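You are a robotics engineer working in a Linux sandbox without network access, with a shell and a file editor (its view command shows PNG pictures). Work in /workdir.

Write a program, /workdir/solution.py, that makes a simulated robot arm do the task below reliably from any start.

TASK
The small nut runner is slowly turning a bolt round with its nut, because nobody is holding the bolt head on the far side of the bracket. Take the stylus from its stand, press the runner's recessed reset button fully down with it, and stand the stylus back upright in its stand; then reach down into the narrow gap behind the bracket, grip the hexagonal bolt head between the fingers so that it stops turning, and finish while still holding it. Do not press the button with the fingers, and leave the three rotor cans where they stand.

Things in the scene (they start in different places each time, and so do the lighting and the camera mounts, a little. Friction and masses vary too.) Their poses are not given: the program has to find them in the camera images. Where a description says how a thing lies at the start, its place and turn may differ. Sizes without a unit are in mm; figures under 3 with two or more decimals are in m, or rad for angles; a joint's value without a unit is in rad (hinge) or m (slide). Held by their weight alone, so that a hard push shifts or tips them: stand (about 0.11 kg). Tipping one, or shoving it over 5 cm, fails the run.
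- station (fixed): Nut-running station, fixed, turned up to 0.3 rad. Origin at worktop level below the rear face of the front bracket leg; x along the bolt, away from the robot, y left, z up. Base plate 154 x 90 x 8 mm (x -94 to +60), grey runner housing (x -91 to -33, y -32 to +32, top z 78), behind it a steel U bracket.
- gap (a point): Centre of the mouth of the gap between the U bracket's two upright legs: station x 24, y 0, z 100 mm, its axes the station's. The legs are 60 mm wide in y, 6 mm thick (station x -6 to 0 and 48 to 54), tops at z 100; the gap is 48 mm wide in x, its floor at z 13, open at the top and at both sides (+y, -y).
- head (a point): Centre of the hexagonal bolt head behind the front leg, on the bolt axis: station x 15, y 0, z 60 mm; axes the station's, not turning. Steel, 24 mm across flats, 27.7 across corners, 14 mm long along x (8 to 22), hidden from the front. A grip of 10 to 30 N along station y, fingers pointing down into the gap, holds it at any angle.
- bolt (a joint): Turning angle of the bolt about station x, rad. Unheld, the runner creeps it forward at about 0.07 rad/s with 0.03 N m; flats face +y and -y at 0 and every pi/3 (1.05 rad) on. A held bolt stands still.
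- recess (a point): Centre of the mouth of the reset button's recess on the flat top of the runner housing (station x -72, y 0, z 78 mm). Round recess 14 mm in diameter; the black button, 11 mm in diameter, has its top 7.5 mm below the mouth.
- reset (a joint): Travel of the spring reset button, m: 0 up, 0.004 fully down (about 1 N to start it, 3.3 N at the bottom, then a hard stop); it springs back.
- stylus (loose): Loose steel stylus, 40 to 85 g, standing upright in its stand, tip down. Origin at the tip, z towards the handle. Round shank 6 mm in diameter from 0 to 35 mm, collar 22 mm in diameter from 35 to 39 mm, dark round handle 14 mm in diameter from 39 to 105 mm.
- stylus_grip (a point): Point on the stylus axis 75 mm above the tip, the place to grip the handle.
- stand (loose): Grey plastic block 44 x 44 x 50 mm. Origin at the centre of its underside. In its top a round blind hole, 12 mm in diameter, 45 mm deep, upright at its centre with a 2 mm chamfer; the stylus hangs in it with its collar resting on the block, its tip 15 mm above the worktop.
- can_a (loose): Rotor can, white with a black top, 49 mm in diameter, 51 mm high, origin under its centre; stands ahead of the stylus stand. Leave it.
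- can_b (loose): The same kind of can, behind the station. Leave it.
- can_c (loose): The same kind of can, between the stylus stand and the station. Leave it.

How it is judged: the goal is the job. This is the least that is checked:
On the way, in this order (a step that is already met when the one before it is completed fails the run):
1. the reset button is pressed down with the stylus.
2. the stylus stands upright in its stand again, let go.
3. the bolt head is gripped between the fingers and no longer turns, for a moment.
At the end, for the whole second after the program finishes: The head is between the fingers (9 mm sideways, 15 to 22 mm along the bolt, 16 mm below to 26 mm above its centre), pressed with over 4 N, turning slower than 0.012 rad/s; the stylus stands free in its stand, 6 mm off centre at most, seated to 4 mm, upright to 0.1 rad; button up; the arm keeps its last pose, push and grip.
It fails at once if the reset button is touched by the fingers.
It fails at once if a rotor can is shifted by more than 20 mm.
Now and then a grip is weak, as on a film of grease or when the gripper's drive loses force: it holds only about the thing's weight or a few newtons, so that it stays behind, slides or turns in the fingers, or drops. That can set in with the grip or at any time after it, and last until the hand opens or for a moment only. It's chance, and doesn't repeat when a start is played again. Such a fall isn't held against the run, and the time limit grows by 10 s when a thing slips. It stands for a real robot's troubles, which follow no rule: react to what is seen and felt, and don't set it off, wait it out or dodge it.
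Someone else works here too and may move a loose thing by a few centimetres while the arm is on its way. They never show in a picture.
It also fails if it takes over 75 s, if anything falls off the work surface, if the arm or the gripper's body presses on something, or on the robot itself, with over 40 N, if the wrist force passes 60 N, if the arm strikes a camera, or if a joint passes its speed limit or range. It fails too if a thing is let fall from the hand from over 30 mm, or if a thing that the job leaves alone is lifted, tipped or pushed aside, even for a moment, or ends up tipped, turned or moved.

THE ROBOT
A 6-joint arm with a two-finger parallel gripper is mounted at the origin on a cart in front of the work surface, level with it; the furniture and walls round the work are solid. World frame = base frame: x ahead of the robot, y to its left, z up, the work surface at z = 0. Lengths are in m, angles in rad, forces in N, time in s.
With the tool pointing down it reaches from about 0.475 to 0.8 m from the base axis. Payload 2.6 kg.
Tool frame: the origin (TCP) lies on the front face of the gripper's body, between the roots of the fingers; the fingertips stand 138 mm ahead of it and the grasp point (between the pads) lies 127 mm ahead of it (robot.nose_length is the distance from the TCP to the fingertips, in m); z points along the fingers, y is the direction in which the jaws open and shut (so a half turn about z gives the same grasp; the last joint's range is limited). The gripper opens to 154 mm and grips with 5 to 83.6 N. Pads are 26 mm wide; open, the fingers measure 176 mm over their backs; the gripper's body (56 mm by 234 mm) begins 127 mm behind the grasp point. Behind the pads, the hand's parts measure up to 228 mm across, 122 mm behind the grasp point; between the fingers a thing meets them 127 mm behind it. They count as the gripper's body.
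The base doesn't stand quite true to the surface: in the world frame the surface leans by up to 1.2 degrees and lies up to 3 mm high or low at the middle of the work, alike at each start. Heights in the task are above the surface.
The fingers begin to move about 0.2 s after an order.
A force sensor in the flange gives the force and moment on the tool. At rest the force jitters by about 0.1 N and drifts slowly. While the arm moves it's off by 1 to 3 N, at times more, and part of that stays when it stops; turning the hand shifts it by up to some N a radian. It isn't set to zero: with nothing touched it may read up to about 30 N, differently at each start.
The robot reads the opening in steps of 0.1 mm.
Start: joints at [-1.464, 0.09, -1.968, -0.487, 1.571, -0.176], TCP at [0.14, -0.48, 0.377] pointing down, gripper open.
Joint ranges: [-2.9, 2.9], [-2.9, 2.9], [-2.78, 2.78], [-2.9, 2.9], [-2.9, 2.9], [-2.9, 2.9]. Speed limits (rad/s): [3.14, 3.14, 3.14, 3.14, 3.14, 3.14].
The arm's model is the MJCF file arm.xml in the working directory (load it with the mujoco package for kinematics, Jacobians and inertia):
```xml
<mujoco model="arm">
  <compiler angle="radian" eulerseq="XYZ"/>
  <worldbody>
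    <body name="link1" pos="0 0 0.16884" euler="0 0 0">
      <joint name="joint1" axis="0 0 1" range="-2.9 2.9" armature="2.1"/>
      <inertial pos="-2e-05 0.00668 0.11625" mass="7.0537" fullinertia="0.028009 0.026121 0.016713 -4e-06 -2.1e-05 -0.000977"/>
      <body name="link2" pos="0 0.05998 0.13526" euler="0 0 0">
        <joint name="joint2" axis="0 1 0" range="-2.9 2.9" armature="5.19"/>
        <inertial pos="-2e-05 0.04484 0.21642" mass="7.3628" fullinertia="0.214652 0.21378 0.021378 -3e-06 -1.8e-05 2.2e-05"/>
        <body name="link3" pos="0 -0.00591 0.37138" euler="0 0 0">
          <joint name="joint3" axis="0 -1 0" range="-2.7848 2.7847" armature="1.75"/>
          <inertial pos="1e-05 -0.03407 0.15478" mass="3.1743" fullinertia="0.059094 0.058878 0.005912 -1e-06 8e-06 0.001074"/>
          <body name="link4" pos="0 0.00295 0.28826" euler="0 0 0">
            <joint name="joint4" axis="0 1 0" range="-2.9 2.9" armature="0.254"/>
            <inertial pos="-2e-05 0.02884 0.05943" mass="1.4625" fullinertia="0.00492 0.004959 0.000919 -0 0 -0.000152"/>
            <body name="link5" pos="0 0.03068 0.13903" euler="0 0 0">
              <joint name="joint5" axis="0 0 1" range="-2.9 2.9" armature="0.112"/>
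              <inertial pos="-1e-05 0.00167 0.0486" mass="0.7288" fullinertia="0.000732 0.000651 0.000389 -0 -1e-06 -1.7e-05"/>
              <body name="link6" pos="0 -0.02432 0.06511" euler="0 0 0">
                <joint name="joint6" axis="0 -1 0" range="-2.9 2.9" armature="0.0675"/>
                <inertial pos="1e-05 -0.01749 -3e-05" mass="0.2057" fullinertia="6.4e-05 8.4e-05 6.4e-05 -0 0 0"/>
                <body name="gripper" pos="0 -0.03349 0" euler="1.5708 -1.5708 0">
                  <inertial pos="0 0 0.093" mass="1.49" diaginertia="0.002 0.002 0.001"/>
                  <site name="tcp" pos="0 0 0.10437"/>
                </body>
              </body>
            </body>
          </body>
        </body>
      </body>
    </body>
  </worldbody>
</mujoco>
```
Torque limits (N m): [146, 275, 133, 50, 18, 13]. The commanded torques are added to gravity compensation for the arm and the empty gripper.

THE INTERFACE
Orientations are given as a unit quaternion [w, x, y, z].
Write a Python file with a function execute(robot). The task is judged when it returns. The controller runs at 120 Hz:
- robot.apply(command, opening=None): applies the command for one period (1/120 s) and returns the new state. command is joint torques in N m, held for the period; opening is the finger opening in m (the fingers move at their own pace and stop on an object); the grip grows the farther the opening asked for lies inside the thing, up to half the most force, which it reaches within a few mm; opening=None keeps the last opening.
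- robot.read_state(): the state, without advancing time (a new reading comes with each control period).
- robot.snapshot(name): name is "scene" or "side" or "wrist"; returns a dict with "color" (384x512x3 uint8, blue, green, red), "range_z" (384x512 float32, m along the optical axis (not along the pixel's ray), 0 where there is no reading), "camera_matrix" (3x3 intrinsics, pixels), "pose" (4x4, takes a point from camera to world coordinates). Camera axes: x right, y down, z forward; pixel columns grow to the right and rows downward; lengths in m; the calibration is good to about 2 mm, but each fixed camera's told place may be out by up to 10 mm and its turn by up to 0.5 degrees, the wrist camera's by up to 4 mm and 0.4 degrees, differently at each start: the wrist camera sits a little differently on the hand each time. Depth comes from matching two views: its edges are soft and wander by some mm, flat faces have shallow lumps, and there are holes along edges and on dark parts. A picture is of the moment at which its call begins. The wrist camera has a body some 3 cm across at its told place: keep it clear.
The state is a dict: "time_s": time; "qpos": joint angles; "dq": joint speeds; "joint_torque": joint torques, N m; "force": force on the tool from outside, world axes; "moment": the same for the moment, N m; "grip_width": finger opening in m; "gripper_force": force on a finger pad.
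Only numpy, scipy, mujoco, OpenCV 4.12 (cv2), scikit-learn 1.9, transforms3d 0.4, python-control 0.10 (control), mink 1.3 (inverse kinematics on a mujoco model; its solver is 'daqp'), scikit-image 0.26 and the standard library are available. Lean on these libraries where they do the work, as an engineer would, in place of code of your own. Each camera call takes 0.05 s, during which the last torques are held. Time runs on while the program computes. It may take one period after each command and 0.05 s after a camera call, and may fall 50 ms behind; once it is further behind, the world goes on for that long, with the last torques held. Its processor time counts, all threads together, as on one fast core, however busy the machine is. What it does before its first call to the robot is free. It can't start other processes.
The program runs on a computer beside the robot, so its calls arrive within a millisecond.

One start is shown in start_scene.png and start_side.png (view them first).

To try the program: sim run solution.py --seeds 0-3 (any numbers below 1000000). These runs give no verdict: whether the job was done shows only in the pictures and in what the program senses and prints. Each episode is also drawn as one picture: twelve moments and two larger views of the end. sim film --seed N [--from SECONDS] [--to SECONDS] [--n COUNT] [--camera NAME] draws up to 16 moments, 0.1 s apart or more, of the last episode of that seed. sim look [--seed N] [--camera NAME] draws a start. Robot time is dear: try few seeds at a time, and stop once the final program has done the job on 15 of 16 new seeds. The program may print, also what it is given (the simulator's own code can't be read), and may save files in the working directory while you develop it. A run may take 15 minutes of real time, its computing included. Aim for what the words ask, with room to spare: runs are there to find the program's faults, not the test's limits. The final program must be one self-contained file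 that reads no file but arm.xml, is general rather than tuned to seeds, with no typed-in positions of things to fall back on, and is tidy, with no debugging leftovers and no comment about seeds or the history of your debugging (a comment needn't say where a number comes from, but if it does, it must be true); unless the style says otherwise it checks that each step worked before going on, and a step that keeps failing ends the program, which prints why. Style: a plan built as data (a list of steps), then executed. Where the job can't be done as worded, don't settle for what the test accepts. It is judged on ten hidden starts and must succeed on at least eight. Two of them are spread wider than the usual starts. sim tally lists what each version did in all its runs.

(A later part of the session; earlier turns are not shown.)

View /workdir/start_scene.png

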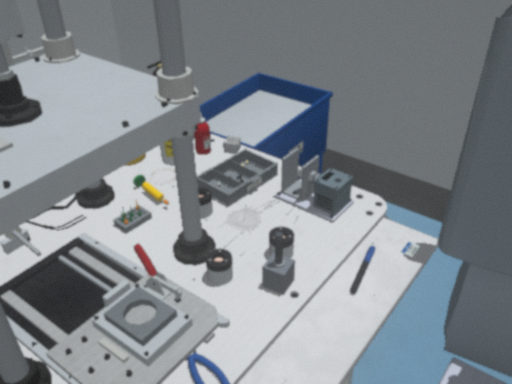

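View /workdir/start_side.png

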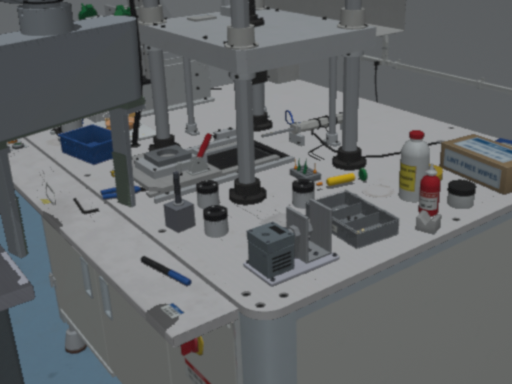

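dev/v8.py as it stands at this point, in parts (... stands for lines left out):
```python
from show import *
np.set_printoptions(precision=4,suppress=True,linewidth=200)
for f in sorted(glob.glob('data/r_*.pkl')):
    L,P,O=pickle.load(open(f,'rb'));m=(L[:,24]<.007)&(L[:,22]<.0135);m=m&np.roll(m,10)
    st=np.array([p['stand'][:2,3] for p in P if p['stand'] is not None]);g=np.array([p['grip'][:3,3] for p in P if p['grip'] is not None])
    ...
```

```bash
cd /workdir; cat > solution.py <<'E'
"""Press the nut runner's reset button with the stylus, put the stylus back, hold the bolt head.

The job is the list PLAN at the end of this file. Every step checks its own result; a failed
step names the steps that put things right and is then tried again, a limited number of times.

Lengths are in m, angles in rad, forces in N. Poses are 4x4 matrices in the bench frame: the
world frame leaned and raised onto the measured work surface.
"""
from collections import Counter, deque
from dataclasses import dataclass
from typing import Callable

import cv2
import mink
import mujoco
import numpy as np
from scipy.interpolate import CubicSpline
from scipy.ndimage import map_coordinates
from scipy.optimize import least_squares, minimize
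from scipy.spatial import cKDTree
from scipy.spatial.transform import Rotation
from sklearn.cluster import DBSCAN
from sklearn.linear_model import RANSACRegressor

DT = 1 / 120
UP = np.array([0.0, 0.0, 1.0])

# Hand; depths are along the tool's z from the TCP.
GRASP_DEPTH = 0.127
FINGERTIP_DEPTH = 0.1385
PAD_HALF_WIDTH = 0.013

# Station, in its own frame.
HOUSING_TOP = 0.078
RECESS = np.array([-0.072, 0.0, HOUSING_TOP])
BUTTON_DOWN = 0.0115                          # the fully pressed button, below the recess mouth
HEAD_GRIP = np.array([0.021, 0.0, 0.056])     # pads over the head, clear of both legs
HEAD_FORCE = 25.0

# Stand and stylus; places on the stylus are measured from its tip.
STAND_TOP = 0.050
TIP_SEATED = 0.015
STYLUS_GRIP = 0.075
STYLUS_LENGTH = 0.105
HANDLE = 0.014

CARRY_HEIGHT = 0.118    # the held stylus's tip clears the bracket
CLEAR_HEIGHT = 0.145    # the empty fingers clear the standing stylus; anything taller is furniture


class StepFailed(Exception):
    """A step's check failed. `remedy` lists the steps to do before it is tried again."""

    def __init__(self, reason, remedy=()):
        super().__init__(reason)
        self.remedy = list(remedy)


# ---------------------------------------------------------------------------------- geometry

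def pose(position=(0, 0, 0), rotvec=(0, 0, 0)):
    T = np.eye(4)
    T[:3, :3] = Rotation.from_rotvec(rotvec).as_matrix()
    T[:3, 3] = position
    return T


def transform(T, points):
    return np.asarray(points) @ T[:3, :3].T + T[:3, 3]


def heading(T):
    return np.arctan2(T[1, 0], T[0, 0])


def raised(T, height):
    return pose(height * UP) @ T


def hand_at(point, yaw, lean=0.0):
    """Tool pose with the grasp point at `point` and the camera on the side towards `yaw`.

    The fingers point down, swung towards `yaw` by `lean`.
    """
    return pose(point, yaw * UP) @ pose(rotvec=(0, -lean, 0)) @ pose(GRASP_DEPTH * UP, (np.pi, 0, 0))


def stylus_along(point, axis):
    """Stylus pose with its grip point at `point` and its handle towards `axis`."""
    yaw, tilt = np.arctan2(axis[1], axis[0]), np.arctan2(np.hypot(axis[0], axis[1]), axis[2])
    return pose(point, (yaw + np.pi) * UP) @ pose(rotvec=(0, -tilt, 0)) @ pose(-STYLUS_GRIP * UP)


def grip_point(stylus):
    return transform(stylus, STYLUS_GRIP * UP)


def fingertip_height(tool):
    """Height of the lowest corner of the pads."""
    return transform(tool, FINGERTIP_DEPTH * UP)[2] - PAD_HALF_WIDTH * abs(tool[2, 0])


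def box_distance(points, low, high):
    d = np.maximum(np.subtract(low, points), points - np.asarray(high))
    return np.linalg.norm(np.maximum(d, 0), axis=-1) + np.minimum(d.max(axis=-1), 0)


def segment_distance(points, a, b):
    along = np.clip((points - a) @ (b - a) / np.dot(b - a, b - a), 0, 1)
    return np.linalg.norm(points - a - along[..., None] * (b - a), axis=-1)


def thinned(points, cell):
    return points[np.unique(np.round(points / cell), axis=0, return_index=True)[1]]


def level_grid(xs, ys, height):
    x, y = np.meshgrid(xs, ys)
    return np.dstack([x, y, np.full_like(x, height)])


# The stylus in the tool frame when it is gripped straight, at the place meant for it.
STRAIGHT_GRIP = np.linalg.inv(hand_at(STYLUS_GRIP * UP, 0))


# ------------------------------------------------------------------------------------ vision

class View:
    """One colour and depth picture with the camera's pose."""

    def __init__(self, shot, camera_pose):
        self.grey = cv2.cvtColor(shot["color"], cv2.COLOR_BGR2GRAY).astype(np.float32)
        self.depth = shot["range_z"]
        self.K = shot["camera_matrix"]
        self.pose = camera_pose

    def cloud(self, step=2, smear=0.025):
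        """Measured points, less the smeared ones along depth edges."""
        known = np.where(self.depth > 0, self.depth, cv2.medianBlur(self.depth, 3))
        spread = cv2.morphologyEx(known, cv2.MORPH_GRADIENT, np.ones((3, 3)))
        v, u = np.nonzero((spread < smear * self.depth)[::step, ::step])
        v, u = v * step, u * step
        rays = np.c_[u, v, np.ones(len(u))] @ np.linalg.inv(self.K).T
        return transform(self.pose, rays * self.depth[v, u, None])

    def project(self, points):
        p = (points - self.pose[:3, 3]) @ self.pose[:3, :3] @ self.K.T
        return p[..., 0] / p[..., 2], p[..., 1] / p[..., 2], p[..., 2]

    def beyond(self, points, window=1):
        """How far behind each point the nearest surface in a pixel window lies; NaN if unknown."""
        u, v, z = self.project(points)
        nearest = cv2.erode(np.where(self.depth > 0, self.depth, 99), np.ones((window, window)))
        depth = map_coordinates(nearest, [v, u], order=0, cval=99)
        return np.where(depth < 99, depth - z, np.nan)


def surface_frame(points):
    """Frame on the largest near-level plane within the arm's reach."""
    reach = np.hypot(points[:, 0], points[:, 1])
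    points = points[(abs(points[:, 2]) < 0.03) & (reach > 0.475) & (reach < 0.85)]
    if len(points) < 200:
        raise StepFailed("the work surface is not in view")
    points = points[::1 + len(points) // 2000]
    plane = RANSACRegressor(residual_threshold=0.002, stop_probability=0.99999, max_trials=60,
                            random_state=0).fit(points[:, :2], points[:, 2]).estimator_
    return pose(plane.intercept_ * UP, (plane.coef_[1], -plane.coef_[0], 0))


def rectangle(x0, x1, width):
    return lambda p: box_distance(p, (x0, -width / 2), (x1, width / 2))


def disc(radius):
    return lambda p: np.linalg.norm(p, axis=-1) - radius


def bracket_legs(p):
    return np.minimum(rectangle(-0.008, 0.002, 0.06)(p), rectangle(0.046, 0.056, 0.06)(p))


# Shapes as horizontal sections: (height, signed distance to the section, weight).
HOUSING_SHAPE = [(HOUSING_TOP, rectangle(-0.091, -0.033, 0.064), 1)]
STATION_SHAPE = HOUSING_SHAPE + [(0.09, bracket_legs, 1)]
STAND_SHAPE = [(STAND_TOP, rectangle(-0.022, 0.022, 0.044), 1)]
CAN_SHAPE = [(0.051, disc(0.0245), 1)]
HANDLE_SHAPE = [(height, disc(HANDLE / 2), 1 / 3) for height in (0.08, 0.096, 0.112)]


def match_shape(views, shape, xs, ys, yaws, tolerance, rim):
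    """Score (yaw, y, x) in -1..1: surface seen on each section and free space round its rim."""
    cell = xs[1] - xs[0]
    span = np.arange(-round(0.11 / cell), round(0.11 / cell) + 1) * cell
    offsets = level_grid(span, span, 0)
    score = np.zeros((len(yaws), len(ys), len(xs)), np.float32)
    for height, distance, weight in shape:
        gaps = np.array([view.beyond(level_grid(xs, ys, height)) for view in views])
        solid = np.float32(np.mean(abs(gaps) < tolerance, 0) - np.mean(gaps >= tolerance, 0))
        for i, yaw in enumerate(yaws):
            d = distance(transform(pose(rotvec=-yaw * UP), offsets)[..., :2])
            inside, outside = d <= 0, (d > rim[0]) & (d < rim[1])
            kernel = np.float32(inside / inside.sum() - outside / outside.sum())
            score[i] += weight * cv2.filter2D(solid, -1, kernel, borderType=cv2.BORDER_CONSTANT)
    return score / (2 * sum(weight for _, _, weight in shape))


def best_match(score, xs, ys, yaws):
    a, i, j = np.unravel_index(score.argmax(), score.shape)
    return pose((xs[j], ys[i], 0), yaws[a] * UP), score.max()


def straight_edge(a, b, count):
    """Points on an edge and their tangents, shape (count, 2, 3)."""
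    a, b = np.array(a), np.array(b)
    tangent = (b - a) / np.linalg.norm(b - a)
    return np.array([(a + u * (b - a), tangent) for u in np.linspace(0.08, 0.92, count)])


def round_edge(centre, radius, count):
    angles = np.linspace(0, 2 * np.pi, count, endpoint=False)
    spokes = np.c_[np.cos(angles), np.sin(angles), np.zeros(count)]
    return np.stack([centre + radius * spokes, np.cross(UP, spokes)], axis=1)


def housing_edges(eye):
    """The edges of the housing's top and of the recess, seen from any `eye` above them."""
    corners = [(x, y, HOUSING_TOP) for x, y in
               ((-0.091, -0.032), (-0.033, -0.032), (-0.033, 0.032), (-0.091, 0.032))]
    return np.vstack([straight_edge(corners[i - 1], corners[i], 24) for i in range(4)]
                     + [round_edge(RECESS, 0.007, 40)])


def stand_edges(eye):
    """The block's edges that can be seen from `eye`, a point in the stand's frame."""
    corners = 0.022 * np.array([(-1, -1, 0), (1, -1, 0), (1, 1, 0), (-1, 1, 0)])
    top, edges = STAND_TOP * UP, []
    for a, b in zip(corners, np.roll(corners, -1, axis=0)):
        edges.append(straight_edge(a + top, b + top, 20))
        if (eye - a) @ (a + b) > 0:
            edges += [straight_edge(a, b, 20),
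                      straight_edge(a, a + top, 4), straight_edge(b, b + top, 4)]
    return np.vstack(edges)


def fit_height(view, guess, height, section):
    """Raise or lower a thing's pose so that its flat top meets the measured points."""
    local = transform(np.linalg.inv(guess), view.cloud())
    top = local[(section(local[:, :2]) < -0.004) & (abs(local[:, 2] - height) < 0.006), 2]
    return raised(guess, np.median(top) - height) if len(top) > 10 else guess


def fit_edges(view, guess, model):
    """Slide and turn a thing by a little until its edges lie on those in the colour picture.

    Returns the pose and the share of the unhidden edges that show contrast.
    """
    edges = model(np.linalg.solve(guess, view.pose)[:3, 3])
    below_top = edges[:, 0, 2].max() - edges[:, 0, 2]
    edges = edges[view.beyond(transform(guess, edges[:, 0]), 7) > -0.03 - below_top]
    if len(edges) < 20:
        return guess, 0.0
    points = transform(guess, edges[:, 0])
    centre = points.mean(0)
    u, v, _ = view.project(points)
    u_ahead, v_ahead, _ = view.project(transform(guess, edges[:, 0] + 0.001 * edges[:, 1]))
    normal = np.array([u - u_ahead, v_ahead - v]) / np.hypot(u - u_ahead, v - v_ahead)
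    gradient = np.gradient(cv2.GaussianBlur(np.log(view.grey + 15), (0, 0), 0.7))

    def contrast(p):
        moved = points + np.cross(UP, points - centre) * p[..., 2, None, None]
        moved[..., :2] += p[..., None, :2]
        at = view.project(moved)[1::-1]
        return abs(sum(map_coordinates(g, at, order=1) * n for g, n in zip(gradient, normal)))

    def cost(p):
        return -np.sqrt(contrast(p) + 0.005).mean(-1)

    shifts = np.arange(-3, 4) * 0.001
    grid = np.stack(np.meshgrid(shifts, shifts, np.linspace(-0.12, 0.12, 7)), -1).reshape(-1, 3)
    start = grid[cost(grid).argmin()]
    simplex = start + np.vstack([np.zeros(3), np.diag([5e-4, 5e-4, 0.02])])
    p = minimize(cost, start, method="Nelder-Mead",
                 options={"initial_simplex": simplex, "maxfev": 90, "xatol": 1e-5}).x
    found = pose(centre + (*p[:2], 0), p[2] * UP) @ pose(-centre) @ guess
    return found, np.mean(contrast(p) > 0.012)


def find_near(view, guess, radius, shape, yaws, model, lookalike=None):
    """Find a thing within `radius` of `guess` in a close view, or None if it is not there."""
    span = np.arange(-radius - 0.11, radius + 0.11, 0.002)
    xs, ys = guess[0, 3] + span, guess[1, 3] + span
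    score = match_shape([view], shape, xs, ys, yaws, 0.005, (0.001, 0.008))
    if lookalike:
        rival = match_shape([view], lookalike, xs, ys, [0], 0.005, (0.001, 0.008))[0]
        window = np.ones((9, 9))
        score[:, cv2.dilate(rival, window) > cv2.dilate(score.max(0), window)] = -1
    score[:, np.hypot(*np.meshgrid(span, span)) > radius] = -1
    rough, quality = best_match(score, xs, ys, yaws)
    found, edges = fit_edges(view, fit_height(view, rough, *shape[0][:2]), model)
    print("   DBG", rough[:2,3].round(4), found[:3,3].round(4), round(heading(rough),2), round(heading(found),3), round(float(quality),2), round(edges,2))
    return found if quality > 0.45 and edges > 0.6 else None


def stylus_distance(points):
    """Signed distance to the stylus's surface from points in its own frame."""
    p = np.stack([np.hypot(points[..., 0], points[..., 1]), points[..., 2]], axis=-1)
    parts = ((0.003, 0, 0.035), (0.011, 0.035, 0.039), (HANDLE / 2, 0.039, STYLUS_LENGTH))
    return np.min([box_distance(p, (-r, low), (r, high)) for r, low, high in parts], axis=0)


@dataclass
class StylusFit:
    pose: np.ndarray
    hits: int = 0       # points on the stylus's surface
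    cover: float = 0    # share of the handle's length along which they lie


def fit_stylus(points, guess, freedoms):
    """Fit the stylus to points. `freedoms` picks from its own (x, y, z, about x, about y)."""
    def moved(p):
        six = np.zeros(6)
        six[list(freedoms)] = p
        return guess @ pose(six[:3] + STYLUS_GRIP * UP, 20 * six[3:]) @ pose(-STYLUS_GRIP * UP)

    def distances(p, cloud):
        return stylus_distance(transform(np.linalg.inv(moved(p)), cloud))

    points = points[np.linalg.norm(points - grip_point(guess), axis=1) < 0.09]
    p = np.zeros(len(freedoms))
    for reach, scale in ((0.012, 0.002), (0.003, 0.0007)):
        near = points[distances(p, points) < reach]
        if len(near) < 25:
            return StylusFit(guess)
        p = least_squares(distances, p, args=(near[::1 + len(near) // 400],), loss="cauchy",
                          f_scale=scale, x_scale=0.001, max_nfev=20).x
    along = transform(np.linalg.inv(moved(p)), points[abs(distances(p, points)) < 0.0015])[:, 2]
    counts = np.histogram(along, np.linspace(0.036, STYLUS_LENGTH + 0.002, 11))[0]
    return StylusFit(moved(p), len(along), np.mean(counts > 1))


def find_held_stylus(view, tool, guess):
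    """Pose of the stylus in the tool frame, or None. The pads leave it free in their plane only."""
    points = transform(np.linalg.inv(tool), view.cloud(1, smear=0.05))
    points = points[(abs(points[:, 1]) < 0.004)
                    & (np.linalg.norm(points - GRASP_DEPTH * UP, axis=1) < 0.09)]
    fit = fit_stylus(points, guess, (0, 2, 4))
    close = points[np.linalg.norm(points - GRASP_DEPTH * UP, axis=1) < 0.05]
    if len(close) > 25 and (fit.cover < 0.7 or fit.hits < 0.6 * len(close)):
        sample = close[::1 + len(close) // 100]
        slides = np.stack(np.meshgrid(np.arange(-0.016, 0.017, 0.004), 0,
                                      np.arange(0.04, 0.116, 0.005)), -1).reshape(-1, 1, 3)
        starts = []
        for pitch in np.linspace(-1.6, 1.6, 27):
            centre = pose(GRASP_DEPTH * UP, (np.pi, 0, 0)) @ pose(rotvec=(0, pitch, 0))
            miss = abs(stylus_distance(transform(np.linalg.inv(centre), sample) + slides))
            miss = np.minimum(miss, 0.005).mean(1)
            starts.append((miss.min(), centre @ pose(-slides[miss.argmin(), 0])))
        start = min(starts, key=lambda item: item[0])[1]
        fit = max(fit, fit_stylus(points, start, (0, 2, 4)), key=lambda item: item.hits)
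    turn = Rotation.from_matrix(guess[:3, :3].T @ fit.pose[:3, :3]).as_rotvec()
    if np.linalg.norm(turn) < 0.05:     # within the noise of one picture: average over several
        steadied = fit.pose.copy()
        steadied[:3, :3] = (guess @ pose(rotvec=0.3 * turn))[:3, :3]
        fit = fit_stylus(points, steadied, (0, 2))
    print("   DBG grip", fit.pose[:3,3].round(4), fit.pose[:3,2].round(3), fit.cover, fit.hits, len(close))
    return fit.pose if fit.cover >= 0.6 else None


def find_free_stylus(view, guess, floor):
    """Pose of the stylus if it is at or very near `guess`, from points above `floor`; else None."""
    points = view.cloud(1, smear=0.05)
    fit = fit_stylus(points[points[:, 2] > floor], guess, range(5))
    print("   DBG free", transform(fit.pose, 0.037*UP).round(4), fit.pose[:3,2].round(3), fit.cover, fit.hits)
    return fit.pose if fit.cover >= 0.6 else None


def find_standing_stylus(view, stand):
    return find_free_stylus(view, raised(stand, TIP_SEATED), stand[2, 3] + STAND_TOP + 0.002)


def find_fallen_stylus(view, earlier_views):
    """Pose of the stylus among the points that fill space seen empty before, or None."""
    points = view.cloud(1, smear=0.05)
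    points = thinned(points[(points[:, 2] > 0) & (points[:, 2] < 0.18)
                            & (np.linalg.norm(points - view.pose[:3, 3], axis=1) > 0.26)], 0.0015)
    new = points[np.any([old.beyond(points, 5) > 0.005 for old in earlier_views], axis=0)]
    if len(new) < 60:
        return None
    labels = DBSCAN(eps=0.008, min_samples=6).fit_predict(new)
    best = None
    for label, count in Counter(labels[labels >= 0]).most_common(4):
        cluster = new[labels == label]
        centre = cluster.mean(0)
        axis = np.linalg.svd(cluster - centre, full_matrices=False)[2][0]
        if count < 60 or not 0.04 < np.ptp(cluster @ axis) < 0.125:
            continue
        for handle in (axis, -axis):
            end = np.percentile((cluster - centre) @ handle, 99)
            guess = centre + (end - STYLUS_LENGTH + STYLUS_GRIP) * handle - 0.004 * UP
            fit = fit_stylus(cluster, stylus_along(guess, handle), range(5))
            print("   DBG fallen", grip_point(fit.pose).round(4), fit.pose[:3,2].round(3), fit.cover, fit.hits, count)
            if fit.cover >= 0.7 and fit.hits > 0.6 * count and (not best or fit.hits > best.hits):
                best = fit
    return best.pose if best else None


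# --------------------------------------------------------------------------------------- arm

class Arm:
    """Kinematics and computed-torque tracking with friction compensation."""

    STIFFNESS, DAMPING, INTEGRAL_RATE = 400.0, 41.0, 5.0
    DRY_FRICTION = np.array([11.0, 17.0, 8.4, 3.2, 1.1, 0.8])
    VISCOUS_FRICTION = np.array([6.0, 10.0, 3.6, 1.2, 0.5, 0.4])
    TORQUE_LIMIT = 0.8 * np.array([146, 275, 133, 50, 18, 13])
    JOINT_LIMIT = np.array([2.84, 2.84, 2.62, 2.84, 2.84, 2.84])

    def __init__(self, robot):
        self.model = mujoco.MjModel.from_xml_path("arm.xml")
        self.model.opt.gravity[:] = 0
        self.data = mujoco.MjData(self.model)
        self.configuration = mink.Configuration(self.model)
        self.task = mink.FrameTask("tcp", "site", position_cost=1.0, orientation_cost=1.0)
        self.bench = np.eye(4)
        self.robot = robot
        self.state = robot.read_state()
        self.q, self.dq, self.integral = self.state["qpos"].copy(), np.zeros(6), np.zeros(6)
        self.opening = self.state["grip_width"]
        self.forces = deque([self.state["force"]], maxlen=24)

    def fk(self, q):
        self.data.qpos[:] = q
        mujoco.mj_kinematics(self.model, self.data)
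        T = np.eye(4)
        T[:3, :3], T[:3, 3] = self.data.site_xmat[0].reshape(3, 3), self.data.site_xpos[0]
        return np.linalg.solve(self.bench, T)

    def joint_centres(self, q):
        self.fk(q)
        return transform(np.linalg.inv(self.bench), self.data.xpos[1:7])

    def ik(self, T, q):
        """Joint angles near `q` for tool pose `T`, or None if it is out of reach or range."""
        self.configuration.update(q)
        self.task.set_target(mink.SE3.from_matrix(self.bench @ T))
        for _ in range(15):
            if np.linalg.norm(self.task.compute_error(self.configuration)) < 2e-6:
                q = self.configuration.q.copy()
                return q if np.all(abs(q) < self.JOINT_LIMIT) else None
            step = mink.solve_ik(self.configuration, [self.task], 1.0, "daqp", 1e-8)
            self.configuration.integrate_inplace(step / max(1.0, abs(step).max() / 0.6), 1.0)
        return None

    def reach(self, T):
        """Elbow-up joint angles for a tool pose, the wrist well off base and bench; or None."""
        wrist = transform(T, -0.16 * UP)
        azimuth = np.arctan2(wrist[1], wrist[0]) - 0.15
        roll = np.clip((azimuth - heading(T) + np.pi) % (2 * np.pi) - np.pi, -2.8, 2.8)
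        q = self.ik(T, np.array([azimuth, 0.2, -2.0, -0.63, np.pi / 2, roll]))
        if q is None or q[2] > -0.3 or not 0.4 < q[4] < 2.75:
            return None
        x, y, z = self.joint_centres(q)[3]
        return q if np.hypot(x, y) > 0.19 and z > 0.17 else None

    @property
    def tool(self):
        return self.fk(self.state["qpos"])

    @property
    def target(self):
        return self.fk(self.q)

    @property
    def width(self):
        return self.state["grip_width"]

    @property
    def squeeze(self):
        return self.state["gripper_force"]

    def force(self, samples=4):
        return np.mean(list(self.forces)[-samples:], axis=0)

    def _apply(self, torque):
        torque = np.clip(torque, -self.TORQUE_LIMIT, self.TORQUE_LIMIT)
        self.state = self.robot.apply(torque, self.opening)
        self.forces.append(self.state["force"])

    def tick(self, q):
        """Track joint reference `q` for one control period."""
        dq = (q - self.q) / DT
        ddq = np.clip((dq - self.dq) / DT, -12, 12)
        error = self.q - self.state["qpos"]
        self.q, self.dq = q, dq
        self.integral = np.clip(self.integral + self.INTEGRAL_RATE * error * DT, -0.01, 0.01)
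        self.data.qpos[:], self.data.qvel[:] = self.state["qpos"], dq
        self.data.qacc[:] = (ddq + self.STIFFNESS * (error + self.integral)
                             + self.DAMPING * (dq - self.state["dq"]))
        mujoco.mj_inverse(self.model, self.data)
        friction = 0.95 * self.DRY_FRICTION * np.tanh((dq + 2.5 * error) / 0.004)
        self._apply(self.data.qfrc_inverse + friction + self.VISCOUS_FRICTION * dq)

    def hold(self, seconds):
        for _ in range(round(seconds / DT)):
            self.tick(self.q)

    def rest(self):
        """Leave the arm standing on its joint friction, so that looking and planning are safe."""
        self.integral[:] = 0
        self._apply(np.zeros(6))

    def follow(self, path, speed=0.45, guard=None):
        """Move smoothly through joint waypoints. Returns False if `guard` stopped the move."""
        path = np.array(path)
        spline = CubicSpline(np.linspace(0, 1, len(path)), path)
        tips = np.array([transform(self.fk(q), FINGERTIP_DEPTH * UP) for q in path])
        length = np.linalg.norm(np.diff(tips, axis=0), axis=1).max() * (len(path) - 1)
        turn = abs(np.diff(path, axis=0)).max() * (len(path) - 1)
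        # Least time within the limits on speed, acceleration and jerk.
        duration = max(1.875 * length / speed, 1.875 * turn / 2.3, np.sqrt(5.8 * length),
                       np.sqrt(turn), 1.7 * length ** (1 / 3), 0.1)
        braking = 1 / max(6, 24 * 1.875 * max(length / 0.45, turn / 2.3) / duration)
        phase, rate = 0.0, 1.0
        while phase < 1 and rate > 0:
            if rate < 1 or (guard and guard()):
                rate = max(0.0, rate - braking)
            phase = min(1.0, phase + rate * DT / duration)
            self.tick(spline(phase ** 3 * (10 - 15 * phase + 6 * phase ** 2)))
        self.hold(0.15)
        self.rest()
        return rate == 1

    def move(self, goal, speed=0.3, guard=None):
        """Move straight to `goal`, with little turning. Returns False if `guard` stopped it."""
        path, start = [self.q], self.target
        shift = goal[:3, 3] - start[:3, 3]
        turn = Rotation.from_matrix(start[:3, :3].T @ goal[:3, :3]).as_rotvec()
        for u in np.linspace(0, 1, 3 + int(np.linalg.norm(shift) / 0.03))[1:]:
            path.append(self.ik(pose(u * shift) @ start @ pose(rotvec=u * turn), path[-1]))
            if path[-1] is None:
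                raise StepFailed("a straight move leaves the arm's reach")
        return self.follow(path, speed, guard)

    def nudge(self, shift):
        """Shift the reference by a small vector in one control period."""
        q = self.ik(pose(shift) @ self.target, self.q)
        self.tick(self.q if q is None else q)

    def feel_down(self, distance, force, speed):
        """Creep down until pushed back with `force`. Returns False if `distance` ran out first."""
        self.hold(0.15)
        zero, velocity = self.force(16)[2], 0.0
        while distance > 0:
            if self.force()[2] - zero > force:
                self.hold(0.2)
                if self.force(12)[2] - zero > 0.75 * force:
                    return True
                velocity = 0.0
            velocity = min(speed, velocity + 0.15 * DT)
            distance -= velocity * DT
            self.nudge(-velocity * DT * UP)
        self.hold(0.15)
        return False

    def bump_guard(self, limit):
        zero = self.force(16)
        return lambda: np.linalg.norm(self.force() - zero) > limit

    def set_fingers(self, opening):
        """Order an opening and wait until the fingers have come to rest."""
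        self.opening = opening
        self.hold(0.3)
        for _ in range(20):
            before = self.width
            self.hold(0.08)
            if abs(self.width - before) < 0.00015:
                break
        self.rest()


# --------------------------------------------------------------------------------------- job

class Job:
    """What is known about the scene, and the looks and moves that the steps share."""

    def __init__(self, robot):
        self.robot = robot
        self.arm = Arm(robot)
        self.camera_place = np.zeros(3)     # the wrist camera's told place in the tool frame
        self.camera_error = np.zeros(3)     # correction to that place
        self.fixed_error = {}               # correction to each fixed camera's pose
        self.wrist_views = []
        self.furniture = np.empty((0, 3))   # points on tall things
        self.station = None
        self.stand = None
        self.grip = None                    # the held stylus in the tool frame

    def note(self, text):
        print(f"{self.arm.state['time_s']:5.1f} s  {text}")

    def look(self, name="wrist"):
        self.arm.rest()
        shot = self.robot.snapshot(name)
        told = np.linalg.solve(self.arm.bench, shot["pose"])
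        if name != "wrist":
            return View(shot, self.fixed_error.get(name, np.eye(4)) @ told)
        tool = self.arm.tool
        self.camera_place = np.linalg.solve(tool, told)[:3, 3]
        self.wrist_views.append(View(shot, pose(tool[:3, :3] @ self.camera_error) @ told))
        return self.wrist_views[-1]

    def clearance(self, q, points):
        """Least distance from the hand, its camera, the wrist and the forearm to `points`."""
        joints = self.arm.joint_centres(q)
        local = transform(np.linalg.inv(self.arm.fk(q)), points)
        fingers = np.array([PAD_HALF_WIDTH, self.arm.opening / 2 + 0.012])
        return min(np.min(d, initial=1.0) for d in (
            box_distance(local, (-0.028, -0.117, -0.095), (0.028, 0.117, 0.006)),
            box_distance(local, (*-fingers, 0), (*fingers, FINGERTIP_DEPTH)),
            np.linalg.norm(local - self.camera_place, axis=1) - 0.025,
            segment_distance(local, -0.10 * UP, -0.20 * UP) - 0.04,
            segment_distance(points, joints[3], joints[4]) - 0.06,
            segment_distance(points, joints[2], joints[3]) - 0.06))

    def roomiest(self, options, points, enough):
        """The first option (a list of tool poses) with `enough` room, else the roomiest or None."""
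        best, most = None, 0.004
        for poses in options:
            room = 1.0
            for T in poses:
                q = self.arm.reach(T)
                room = -1.0 if q is None else min(room, self.clearance(q, points))
                if room <= most:
                    break
            else:
                best, most = poses, room
                if room > enough:
                    break
        print(f"   DBG room {most:.3f}", best and (best[0][:3,2].round(2), round(heading(best[0]),2)))
        return best

    def choose(self, options):
        poses = self.roomiest(options, self.furniture, 0.025)
        if poses is None:
            raise StepFailed("no pose in reach keeps the hand clear of the furniture")
        return poses

    @staticmethod
    def upright_options(tips, grip):
        """Ways to hold the stylus upright with its tip at each of `tips`.

        Those with the camera on the base's side, away from the furniture, come first.
        """
        turns = (0.2, 0.1, 0.3, 0.0, 0.45, 0.6, -0.3, 0.9, -0.6, 1.2, -0.9, 1.5, -1.2, 1.8, -1.5, 2.1)
        return ([pose(tip, (np.pi + turn) * UP) @ np.linalg.inv(grip) for tip in tips]
                for turn in turns)

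    def poses_for(self, tips, grip=STRAIGHT_GRIP):
        return self.choose(self.upright_options(tips, grip))

    def tool_for_tip(self, point):
        """Tool pose that holds the stylus upright with its tip at `point`, turning least."""
        return pose(point, heading(self.arm.target @ self.grip) * UP) @ np.linalg.inv(self.grip)

    def travel(self, goal, guard=None):
        """Move across the bench, swerving towards the base if furniture is near the direct way."""
        arm = self.arm
        start, end = arm.q, arm.reach(goal)
        if end is None:
            raise StepFailed("a pose is out of reach")
        a, b = (transform(T, GRASP_DEPTH * UP) for T in (arm.target, goal))
        enough = min(0.028, self.clearance(start, self.furniture),
                     self.clearance(end, self.furniture)) - 0.003
        for swerve in (0.0, 0.04, 0.08, 0.12, 0.16):
            path = [start]
            for u in np.linspace(0, 1, 13)[1:]:
                q = start + u * (end - start)
                T = arm.fk(q)
                point = a + u * (b - a) - (swerve * np.sin(np.pi * u), 0, 0)
                q = arm.ik(pose(point - transform(T, GRASP_DEPTH * UP)) @ T, q)
                if q is None or self.clearance(q, self.furniture) < enough:
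                    break
                path.append(q)
            else:
                return arm.follow(path, guard=guard)
        raise StepFailed("there is no clear way past the furniture")

    def rise(self, height):
        """Go straight up until the fingertips and the held stylus's tip are above `height`."""
        tool = self.arm.target
        lowest = fingertip_height(tool)
        if self.grip is not None:
            lowest = min(lowest, (tool @ self.grip)[2, 3])
        if lowest < height - 0.002:
            self.arm.move(raised(tool, height - lowest))

    def see_stand(self, view, radius):
        """Update the stand's pose from a close view. Returns how far it moved, None if unseen."""
        yaws = np.arange(0, np.pi / 2, np.pi / 20)
        found = find_near(view, self.stand, radius, STAND_SHAPE, yaws, stand_edges, CAN_SHAPE)
        if found is None:
            return None
        moved, self.stand = np.linalg.norm((found - self.stand)[:2, 3]), found
        return moved

    def inspect_stand(self):
        """With the hand empty, look at the stand from above: the stylus in it, or None."""
        self.arm.opening = 0.07
        self.rise(CLEAR_HEIGHT)
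        for aside in (0.0, -0.05, 0.05):
            self.travel(self.poses_for([self.stand[:3, 3] + (0, aside, 0.085)])[0])
            view = self.look()
            if self.see_stand(view, 0.08) is not None:
                stylus = find_standing_stylus(view, self.stand)
                if stylus is not None or self.arm.width > 0.06 and self.near_hand(self.stand):
                    return stylus
        return None

    def near_hand(self, thing):
        return np.linalg.norm((thing - self.arm.tool)[:2, 3]) < 0.02

    def stylus_gone(self):
        return self.arm.width < HANDLE - 0.004

    def see_grip(self, remedy=()):
        """Take a view and update the held stylus's pose; fail with `remedy` if it has gone."""
        for _ in range(3):
            view = self.look()
            if self.stylus_gone():
                self.grip = None
                raise StepFailed("the stylus has slipped out of the fingers", remedy)
            grip = find_held_stylus(view, self.arm.tool, self.grip)
            if grip is not None:
                self.grip = grip
                return view
        raise StepFailed("the stylus cannot be made out between the fingers")

    def close_on(self, stylus):
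        """Close the fingers on the handle of the stylus, which is at pose `stylus`."""
        arm = self.arm
        opening = arm.opening
        arm.set_fingers(0.02)
        arm.set_fingers(0.006)
        if abs(arm.width - HANDLE) > 0.003 or arm.squeeze < 15:
            arm.set_fingers(opening)
            raise StepFailed("the fingers did not close firmly on the handle")
        held = np.linalg.solve(arm.tool, stylus)
        pitch = np.arctan2(-held[0, 2], -held[2, 2])
        self.grip = pose(grip_point(held) * (1, 0, 1), (0, pitch, 0)) @ pose(STYLUS_GRIP * UP, (np.pi, 0, 0))

    def let_go(self, opening):
        self.arm.set_fingers(opening)
        self.grip = None

    def search_stylus(self):
        """Find the fallen stylus once it lies still. Returns its pose and the points round it."""
        arm = self.arm
        self.rise(CLEAR_HEIGHT)
        arm.opening = 0.11
        here = transform(arm.target, GRASP_DEPTH * UP)
        recess = transform(self.station, RECESS)
        earlier = self.wrist_views[:10]
        for x, y, _ in (here, (recess + self.stand[:3, 3]) / 2, recess, self.stand[:3, 3]):
            self.travel(self.choose(poses for back in (0, 0.05, 0.1) for poses in
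                                    self.upright_options([(x - back, y, 0.125)], STRAIGHT_GRIP))[0])
            arm.set_fingers(0.11)
            stylus = None
            for _ in range(6):
                view = self.look()
                before, stylus = stylus, find_fallen_stylus(view, earlier)
                if stylus is None:
                    break
                if before is not None and abs(stylus - before)[:3, 3].max() < 0.003:
                    return stylus, self.clutter(view, stylus)
                arm.hold(0.25)
        raise StepFailed("the stylus is not seen lying still anywhere near")

    def clutter(self, view, stylus):
        """Points on all the things that stand on the bench, but for the stylus."""
        near = view.cloud()
        far = np.vstack([self.look(name).cloud() for name in self.fixed_error])
        points = np.vstack([near[near[:, 2] > 0.012], far[far[:, 2] > 0.06]])
        points = points[(points[:, 2] < CLEAR_HEIGHT) & (points[:, 0] > 0.3)
                        & (np.linalg.norm(points - stylus[:3, 3], axis=1) < 0.45)]
        points = points[stylus_distance(transform(np.linalg.inv(stylus), points)) > 0.008]
        return np.vstack([thinned(points, 0.005), self.furniture])

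    def pick(self, stylus, grasp):
        """Come down on the free stylus with the hand at `grasp`, grip it and lift it."""
        arm = self.arm
        self.travel(raised(grasp, max(0.05, CLEAR_HEIGHT - fingertip_height(grasp))))
        if not arm.move(raised(grasp, 0.008), 0.2, arm.bump_guard(9)):
            raise StepFailed("the hand met something on its way down to the stylus")
        seen = find_free_stylus(self.look(), stylus, grip_point(stylus)[2] - 0.004)
        if seen is None or abs(grasp[:3, 1] @ (grip_point(seen) - grip_point(stylus))) > 0.006:
            raise StepFailed("the stylus is no longer where it was seen")
        if arm.feel_down(0.011, 5, 0.015):
            arm.move(raised(arm.target, 0.0015))
        self.close_on(seen)
        self.rise(CLEAR_HEIGHT)
        self.see_grip()


def grasps_across(stylus, leans):
    """Tool poses with the jaws level and across the stylus, leaning towards its handle's end."""
    point, axis = grip_point(stylus), stylus[:3, 2]
    for lean, flip in leans:
        T = hand_at(point, np.arctan2(-axis[1], -axis[0]) + flip * np.pi, -lean if flip else lean)
        if axis[2] < 0.3:   # lying: the pads reach only as far as the handle's underside
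            T = raised(T, point[2] - 0.0065 - fingertip_height(T))
        yield [raised(T, height) for height in (0, 0.03, 0.06, 0.11)]


def slanting_grasps(stylus):
    """Grasps from which the hand can bring the stylus upright while leaning under one radian."""
    tilt = np.arccos(stylus[2, 2])
    return grasps_across(stylus, [(tilt - pitch, False) for pitch in (0, 0.4, 0.8, 0.95, 0.65)
                                  if -0.3 < tilt - pitch < 0.9])


# ------------------------------------------------------------------------------------- steps

def survey(job):
    """Find the station, the stylus and the tall furniture roughly with the fixed cameras."""
    views, tall = [], []
    job.fixed_error = {}
    job.look()
    for name in ("scene", "side"):
        view = job.look(name)
        job.fixed_error[name] = np.linalg.inv(surface_frame(view.cloud(3)))
        view.pose = job.fixed_error[name] @ view.pose
        views.append(view)
        points = view.cloud()
        tall.append(points[box_distance(points, (0.35, -0.7, CLEAR_HEIGHT), (0.85, 0.5, 0.8)) < 0])
    tall = np.vstack(tall)
    job.furniture = thinned(tall[cKDTree(tall).query(tall, 5)[0][:, -1] < 0.012], 0.008)

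    xs, ys = np.arange(0.3, 0.85, 0.004), np.arange(-0.6, 0.6, 0.004)
    yaws = np.linspace(-0.5, 0.5, 11)
    score = match_shape(views, STATION_SHAPE, xs, ys, yaws, 0.012, (0.008, 0.02))
    job.station, station_quality = best_match(score, xs, ys, yaws)
    score = match_shape(views, STAND_SHAPE + HANDLE_SHAPE, xs, ys, [0], 0.012, (0.008, 0.02))
    overhead = cKDTree(job.furniture[:, :2]).query(level_grid(xs, ys, 0)[..., :2],
                                                   distance_upper_bound=0.025)[0]
    score[:, np.isfinite(overhead)] = -1
    job.stand, stand_quality = best_match(score, xs, ys, [0])
    print(f"   DBG survey {job.station[:2, 3]} {station_quality:.2f} {job.stand[:2, 3]} {stand_quality:.2f} {len(job.furniture)}")
    if min(station_quality, stand_quality) < 0.3:
        raise StepFailed("the fixed cameras do not show both the station and the stylus")


def measure_station(job):
    """See the housing from two opposite hand turns: gives its pose and the camera's offset."""
    arm = job.arm
    arm.opening = 0.11
    spot = transform(job.station, RECESS) + 0.085 * UP
    stops = [job.choose([hand_at(spot, yaw)] for yaw in (0.0, -0.3, -0.6))[0],
             job.poses_for([spot - STYLUS_GRIP * UP])[0]]
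    yaws = heading(job.station) + np.linspace(-0.2, 0.2, 5)
    views, sights, surfaces, turns = [], [], [], []
    for stop in stops:
        job.travel(stop)
        view = job.look()
        surface = surface_frame(view.cloud(3))
        view.pose = np.linalg.solve(surface, view.pose)
        found = find_near(view, job.station, 0.03, STATION_SHAPE, yaws, housing_edges)
        if found is None:
            raise StepFailed("the wrist camera does not show the station where expected")
        view.pose = surface @ view.pose
        views.append(view)
        sights.append(surface @ found)
        surfaces.append(surface[:3, :3])
        turns.append(arm.tool[:3, :3])

    # An error in the camera's place turns with the hand, so it shows as a disagreement.
    recesses = [transform(T, RECESS) for T in sights]
    error = np.r_[np.linalg.solve((turns[0] - turns[1])[:2, :2], (recesses[1] - recesses[0])[:2]), 0]
    if np.linalg.norm(error) > 0.01 or abs(heading(sights[0]) - heading(sights[1])) > 0.06:
        raise StepFailed("the two views of the station disagree")
    recess = np.mean([p + R @ error for p, R in zip(recesses, turns)], axis=0)
    lean = pose(rotvec=Rotation.from_matrix(surfaces).mean().as_rotvec())
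    station = pose(recess) @ lean @ pose(rotvec=np.mean([heading(T) for T in sights]) * UP) @ pose(-RECESS)
    bench = lean @ pose(np.linalg.solve(lean, station)[2, 3] * UP)
    station = np.linalg.solve(bench, station)

    # Bring what the fixed cameras saw into line with the wrist camera.
    shift = pose((station - job.station)[:3, 3])
    arm.bench, job.camera_error = arm.bench @ bench, error
    job.station, job.stand, job.furniture = station, shift @ job.stand, transform(shift, job.furniture)
    job.fixed_error = {name: shift @ T @ bench for name, T in job.fixed_error.items()}
    for view, R in zip(views, turns):
        view.pose = np.linalg.solve(bench, pose(R @ error) @ view.pose)
    job.wrist_views = views
    print(f"   DBG camera error {job.camera_error.round(4)} shift {shift[:3,3].round(4)} bench {arm.bench[:3,2].round(4)}")


def take_stylus(job):
    """Grip the handle from above, lift the stylus out and see how it sits in the fingers."""
    arm = job.arm
    if job.grip is not None:
        return
    stylus = job.inspect_stand()
    if stylus is None:
        raise StepFailed("the stylus is not seen standing in its stand", [PICK_UP])
    tip = grip_point(stylus) - STYLUS_GRIP * UP
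    hover, grasp = job.poses_for([tip + 0.06 * UP, tip])
    arm.opening = 0.05
    job.travel(hover)
    if not arm.move(grasp, 0.12, arm.bump_guard(8)):
        raise StepFailed("the hand met something on its way down to the stylus")
    seen = find_standing_stylus(job.look(), job.stand)
    if seen is None or np.linalg.norm(grip_point(seen) - grip_point(stylus)) > 0.004:
        raise StepFailed("the stylus is no longer where it was seen")
    job.close_on(pose(tip))
    job.rise(CARRY_HEIGHT)
    job.see_grip()
    if np.linalg.norm((job.grip - STRAIGHT_GRIP)[:3, 3]) > 0.008:
        raise StepFailed("the stylus slid in the fingers as it was lifted", [RETURN])


def press_reset(job):
    """Lower the tip into the recess until the button's hard stop pushes back."""
    arm = job.arm
    recess = transform(job.station, RECESS)
    job.rise(CARRY_HEIGHT)
    job.travel(job.poses_for([(*recess[:2], CARRY_HEIGHT), recess], job.grip)[0], job.stylus_gone)
    view = job.see_grip([PICK_UP])
    # Aim by one picture of both the stylus and the recess, in which camera errors cancel.
    housing = find_near(view, job.station, 0.008, HOUSING_SHAPE, [heading(job.station)], housing_edges)
    if housing is not None:
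        recess = transform(housing, RECESS)
    arm.move(job.tool_for_tip(recess + 0.006 * UP), guard=job.stylus_gone)
    job.see_grip([PICK_UP])
    if np.linalg.norm((arm.target @ job.grip)[:3, 3] - recess - 0.006 * UP) > 0.002:
        raise StepFailed("the stylus shifted in the fingers")
    stopped = arm.feel_down(0.006 + BUTTON_DOWN + 0.006, 8, 0.012)
    job.see_grip([PICK_UP])
    depth = recess[2] - (arm.tool @ job.grip)[2, 3]
    job.note(f"tip {1000 * depth:.1f} mm into the recess, stop {'felt' if stopped else 'not felt'}")
    if not stopped:
        raise StepFailed("the stylus gave way in the fingers", [RETURN, TAKE])
    if abs(depth - BUTTON_DOWN) > 0.003:
        raise StepFailed("the tip did not reach the button's stop")


def insert_stylus(job):
    """Find the stand again, lower the stylus until its collar seats, and let go."""
    arm = job.arm
    job.rise(CARRY_HEIGHT)
    for aside in (0.0, -0.05, 0.05):
        over = job.stand[:3, 3] + (0, aside, CARRY_HEIGHT)
        job.travel(job.poses_for([over, over - 0.1 * UP], job.grip)[0], job.stylus_gone)
        moved = job.see_stand(job.see_grip(), 0.08)
        if moved is not None:
            break
    else:
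        raise StepFailed("the stand is not seen")
    top = transform(job.stand, STAND_TOP * UP)
    if aside or moved > 0.01:
        over = job.stand[:3, 3] + CARRY_HEIGHT * UP
        job.travel(job.poses_for([over, over - 0.1 * UP], job.grip)[0], job.stylus_gone)
    arm.move(job.tool_for_tip(top + 0.03 * UP), guard=job.stylus_gone)
    moved = job.see_stand(job.see_grip(), 0.02)
    if moved is None or moved > 0.006:
        raise StepFailed("the stand is no longer where it was seen")
    top = transform(job.stand, STAND_TOP * UP)
    arm.move(job.tool_for_tip(top + 0.005 * UP), guard=job.stylus_gone)
    seated = STAND_TOP - TIP_SEATED
    arm.feel_down(0.005 + seated + 0.003, 5, 0.02)
    job.see_grip()
    depth = top[2] - (arm.tool @ job.grip)[2, 3]
    job.note(f"tip {1000 * depth:.1f} mm into the stand")
    if depth < seated - 0.006:
        raise StepFailed("the stylus did not go into the hole")
    job.let_go(0.05)


def return_stylus(job):
    """Put the stylus back if it is in the hand, and see that it stands seated and upright."""
    if job.grip is not None:
        insert_stylus(job)
    stylus = job.inspect_stand()
    if stylus is None:
        raise StepFailed("the stylus is not seen standing in its stand", [PICK_UP])
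    collar = transform(np.linalg.solve(job.stand, stylus), 0.035 * UP) - STAND_TOP * UP
    tilt = np.arccos(stylus[2, 2])
    job.note(f"stylus {1000 * np.hypot(*collar[:2]):.1f} mm off centre, "
             f"{1000 * collar[2]:.1f} mm above its seat, tilted {tilt:.2f} rad")
    if np.hypot(*collar[:2]) > 0.005 or collar[2] > 0.003 or tilt > 0.08:
        raise StepFailed("the stylus is not seated upright", [TAKE])


def pick_up_stylus(job):
    """Pick the fallen stylus up so that it can be held upright again."""
    job.grip = None
    stylus, clutter = job.search_stylus()
    job.arm.opening = 0.032
    if stylus[2, 2] > 0.97:
        options = job.upright_options([grip_point(stylus) - STYLUS_GRIP * UP], STRAIGHT_GRIP)
    else:
        options = slanting_grasps(stylus)
    poses = job.roomiest(options, clutter, 0.012)
    if poses is None:
        job.fallen = stylus, clutter
        raise StepFailed("there is no room for a slanting grip on the stylus", [LAY_OUT])
    job.pick(stylus, poses[0])


def lay_out_stylus(job):
    """Lift the lying stylus from straight above and lay it where a slanting grip has room."""
    arm = job.arm
    if job.grip is None:
        stylus, clutter = job.fallen or job.search_stylus()
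        job.fallen, arm.opening = None, 0.028
        leans = [(lean, flip) for lean in (0, 0.3, -0.3) for flip in (False, True)]
        poses = job.roomiest(grasps_across(stylus, leans), clutter, 0.008)
        if poses is None:
            raise StepFailed("there is no room for the fingers round the stylus")
        job.pick(stylus, poses[0])


def reach_into_gap(job):
    """Lower the open fingers on both sides of the head, leaning away from furniture if need be."""
    arm = job.arm
    arm.opening = 0.05
    grips = (job.station @ pose(HEAD_GRIP, (roll, 0, 0)) @ hand_at((0, 0, 0), 0)
             for roll in (0, 0.12, -0.12, 0.24, -0.24, 0.36, -0.36))
    above, _, grip = job.choose([T @ pose(-back * UP) for back in (0.1, 0.05, 0)] for T in grips)
    job.rise(CLEAR_HEIGHT)
    job.travel(above)
    if not arm.move(grip, 0.12, arm.bump_guard(10)):
        arm.move(above)
        raise StepFailed("the hand met something on its way into the gap")


def grip_head(job):
    """Squeeze the head and watch the grip: a hexagon that turns changes its width and force."""
    arm = job.arm
    arm.set_fingers(0.032)
    zero, sideways = arm.force(16), arm.target[:3, 1]
    recent = deque(maxlen=round(1.5 / DT))
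    for _ in range(round(8 / DT)):
        if abs(arm.squeeze - HEAD_FORCE) > 3:
            rate = 0.003 if arm.squeeze < 1 else 0.00004 * (HEAD_FORCE - arm.squeeze)
            arm.opening = max(arm.opening - rate * DT, 0.02)
        if arm.squeeze < 10:    # yield to the first pad that touches, so that the hand centres
            push = (arm.force() - zero) @ sideways
            arm.nudge(0.0005 * np.clip(push - np.clip(push, -2, 2), -8, 8) * DT * sideways)
        else:
            arm.rest()
        recent.append((arm.squeeze, arm.width))
        (weakest, narrowest), (force_change, width_change) = np.min(recent, 0), np.ptp(recent, 0)
        if len(recent) < recent.maxlen or width_change > 0.00015:
            continue
        if 15 < weakest < 30 and force_change < 1.5 and 0.022 < narrowest < 0.029:
            job.note(f"head held still, {1000 * arm.width:.1f} mm wide, with {arm.squeeze:.0f} N")
            return
        if arm.opening < arm.width - 0.002 or narrowest < 0.022:
            break
    raise StepFailed("the grip on the head is not firm and steady")


@dataclass(frozen=True)
class Step:
    name: str
    action: Callable
    tries: int


SURVEY = Step("survey the bench", survey, 2)
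MEASURE = Step("measure the station", measure_station, 3)
TAKE = Step("take the stylus", take_stylus, 5)
PRESS = Step("press the reset button", press_reset, 5)
RETURN = Step("stand the stylus in its stand", return_stylus, 6)
REACH = Step("reach into the gap", reach_into_gap, 3)
GRIP = Step("grip the bolt head", grip_head, 4)
PICK_UP = Step("pick up the fallen stylus", pick_up_stylus, 4)
LAY_OUT = Step("lay the stylus in the open", lay_out_stylus, 2)

PLAN = [SURVEY, MEASURE, TAKE, PRESS, RETURN, REACH, GRIP]


def execute(robot):
    cv2.setNumThreads(0)
    job = Job(robot)
    pending, failures = deque(PLAN), Counter()
    while pending:
        step = pending.popleft()
        try:
            step.action(job)
            job.note(f"{step.name}: done")
        except StepFailed as failure:
            failures[step] += 1
            job.note(f"{step.name}: {failure}")
            if failures[step] >= step.tries:
                job.note(f"giving up: could not {step.name} in {step.tries} tries")
                return
            pending.extendleft(reversed(failure.remedy + [step]))
E
cat > dev/edit3.py <<'E'
s=open('solution.py').read()
def between(a,b,new):
    global s
    i=s.index(a);j=s.index(b,i) if b else len(s);s=s[:i]+new+s[j:]
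between("def pick_up_stylus","def reach_into_gap",'''def pick_up_stylus(job):
    """Pick the fallen stylus up so that the hand can hold it upright again."""
    if job.grip is not None:
        job.see_grip()
        if job.grip[2, 2] < -0.5:
            return
        lay_in_the_open(job)
    stylus = job.search_stylus()
    job.arm.opening = 0.032
    if stylus[2, 2] > 0.97:
        options = job.upright_options([grip_point(stylus) - STYLUS_GRIP * UP], STRAIGHT_GRIP)
    else:
        options = slanting_grasps(stylus)
    poses = job.roomiest(options, job.clutter, 0.012)
    if poses is not None:
        job.pick(stylus, poses[0])
        return
    job.arm.opening = 0.028
    leans = [(lean, flip) for lean in (0, 0.3, -0.3) for flip in (False, True)]
    poses = job.roomiest(grasps_across(stylus, leans), job.clutter, 0.008)
    if poses is None:
        raise StepFailed("there is no room for the fingers round the stylus")
    job.pick(stylus, poses[0])
    raise StepFailed("the stylus could only be gripped crosswise and must be laid out afresh")


def lay_in_the_open(job):
    """Lay the crosswise held stylus on bare bench, turned so that a slanting grip has room."""
    arm = job.arm
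    opening, arm.opening = arm.opening, 0.032
    held = np.linalg.solve(job.grip, np.eye(4))
    held = pose(rotvec=np.pi * UP) @ held if held[0, 3] < 0 else held

    def options():
        for x, y, _ in job.open_places():
            for turn in (1.57, -1.57, 1.1, -1.1, 2.0, -2.0):
                turn += np.arctan2(y, x)
                lying = stylus_along((x, y, 0.009), (np.cos(turn), np.sin(turn), -0.06))
                place = lying @ held
                yield [raised(place, 0.13), place] + next(slanting_grasps(lying))

    poses = job.roomiest(options(), job.clutter, 0.012)
    arm.opening = opening
    if poses is None:
        raise StepFailed("there is no open place to lay the stylus")
    job.travel(poses[0], job.stylus_gone)
    arm.move(raised(poses[1], 0.008), 0.2, job.stylus_gone)
    job.see_grip()
    arm.feel_down(0.016, 4, 0.015)
    job.let_go(0.032)


''')
s=s.replace('''LAY_OUT = Step("lay the stylus in the open", lay_out_stylus, 2)\n''','').replace("pick_up_stylus, 4)","pick_up_stylus, 5)")
s=s.replace("np.linalg.solve(job.grip, np.eye(4))","np.linalg.inv(job.grip)")
s=s.replace('''                    return stylus, self.clutter(view, stylus)''','''                    self.map_clutter(view, stylus)
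                    return stylus''').replace("Find the fallen stylus once it lies still. Returns its pose and the points round it.","Pose of the fallen stylus, once it lies still.")
s=s.replace('''    def clutter(self, view, stylus):
        """Points on all''','''    def map_clutter(self, view, stylus):
        """Keep points on all''').replace('''        return np.vstack([thinned(points, 0.005), self.furniture])
''','''        self.clutter = np.vstack([thinned(points, 0.005), self.furniture])

    def open_places(self):
        """A few places with bare, level bench all round them, the most open first."""
        xs, ys = np.arange(0.3, 0.8, 0.005), np.arange(-0.6, 0.3, 0.005)
        grid = level_grid(xs, ys, 0)
        bare = np.any([abs(view.beyond(grid)) < 0.003 for view in self.wrist_views], axis=0)
        taken = cKDTree(self.clutter[:, :2]).query(grid[..., :2], distance_upper_bound=0.005)[0]
        bare = cv2.morphologyEx(np.uint8(bare), cv2.MORPH_CLOSE, np.ones((5, 5))) & np.isinf(taken)
        room = cv2.distanceTransform(bare, cv2.DIST_L2, 5) * 0.005
        for _ in range(6):
            place = grid[np.unravel_index(room.argmax(), room.shape)]
            if room.max() < 0.035:
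                return
            yield place
            room[np.linalg.norm(grid - place, axis=-1) < 0.04] = 0
''')
s=s.replace('''        self.station = None
''','''        self.clutter = np.empty((0, 3))     # points on all things, mapped if the stylus falls
        self.station = None
''')
open('solution.py','w').write(s)
E
python dev/edit3.py
cat > dev/drop_tail.py <<'E'

# test harness: lets the stylus fall during a carry
_tick=Arm.tick;_travel=Job.travel;_st=dict(n=0,at=None)
def _trav(self,goal,guard=None):
    if guard is not None and self.grip is not None:
        _st['n']+=1
        k=int(abs(self.station[0,3])*1e5)
        if _st['n']==1+k%2 and 'done' not in _st: _st['at']=self.arm.state['time_s']+0.1+0.7*((k//2)%10)/10;_st['done']=1
    return _travel(self,goal,guard)
def _tk(self,q):
    if _st['at'] is not None:
        d=self.state['time_s']-_st['at']
        if d>0: self.opening=0.0165
        if d>0.2: self.opening=0.006;_st['at']=None
    _tick(self,q)
Arm.tick=_tk;Job.travel=_trav
E
cd dev; cat > v9.py <<'E'
from show import *
np.set_printoptions(precision=4,suppress=True,linewidth=200)
import time
for f in sorted(glob.glob('data/r_*.pkl')):
    L,P,O=pickle.load(open(f,'rb'));o=[];t=time.time()
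    for i in (1,2,3,4): T=S.surface_frame(S.View(P[i]['shot'],P[i]['shot']['pose']).cloud(3));o.append(T[:2,2])
    print(f[-9:-4],*o,(o[2]+o[3])/2,round(time.time()-t,2),L[:,9].min())
L,P,O=load('3426b')
for p in P:
    if p['grip'] is not None: S.find_held_stylus(view(p),p['tool'],p['grip']); S.find_held_stylus(view(p),p['tool'],p['grip']@S.pose((.005,0,.09),(0,.5,0))@S.pose((0,0,-.075)))
E
python v9.py
```

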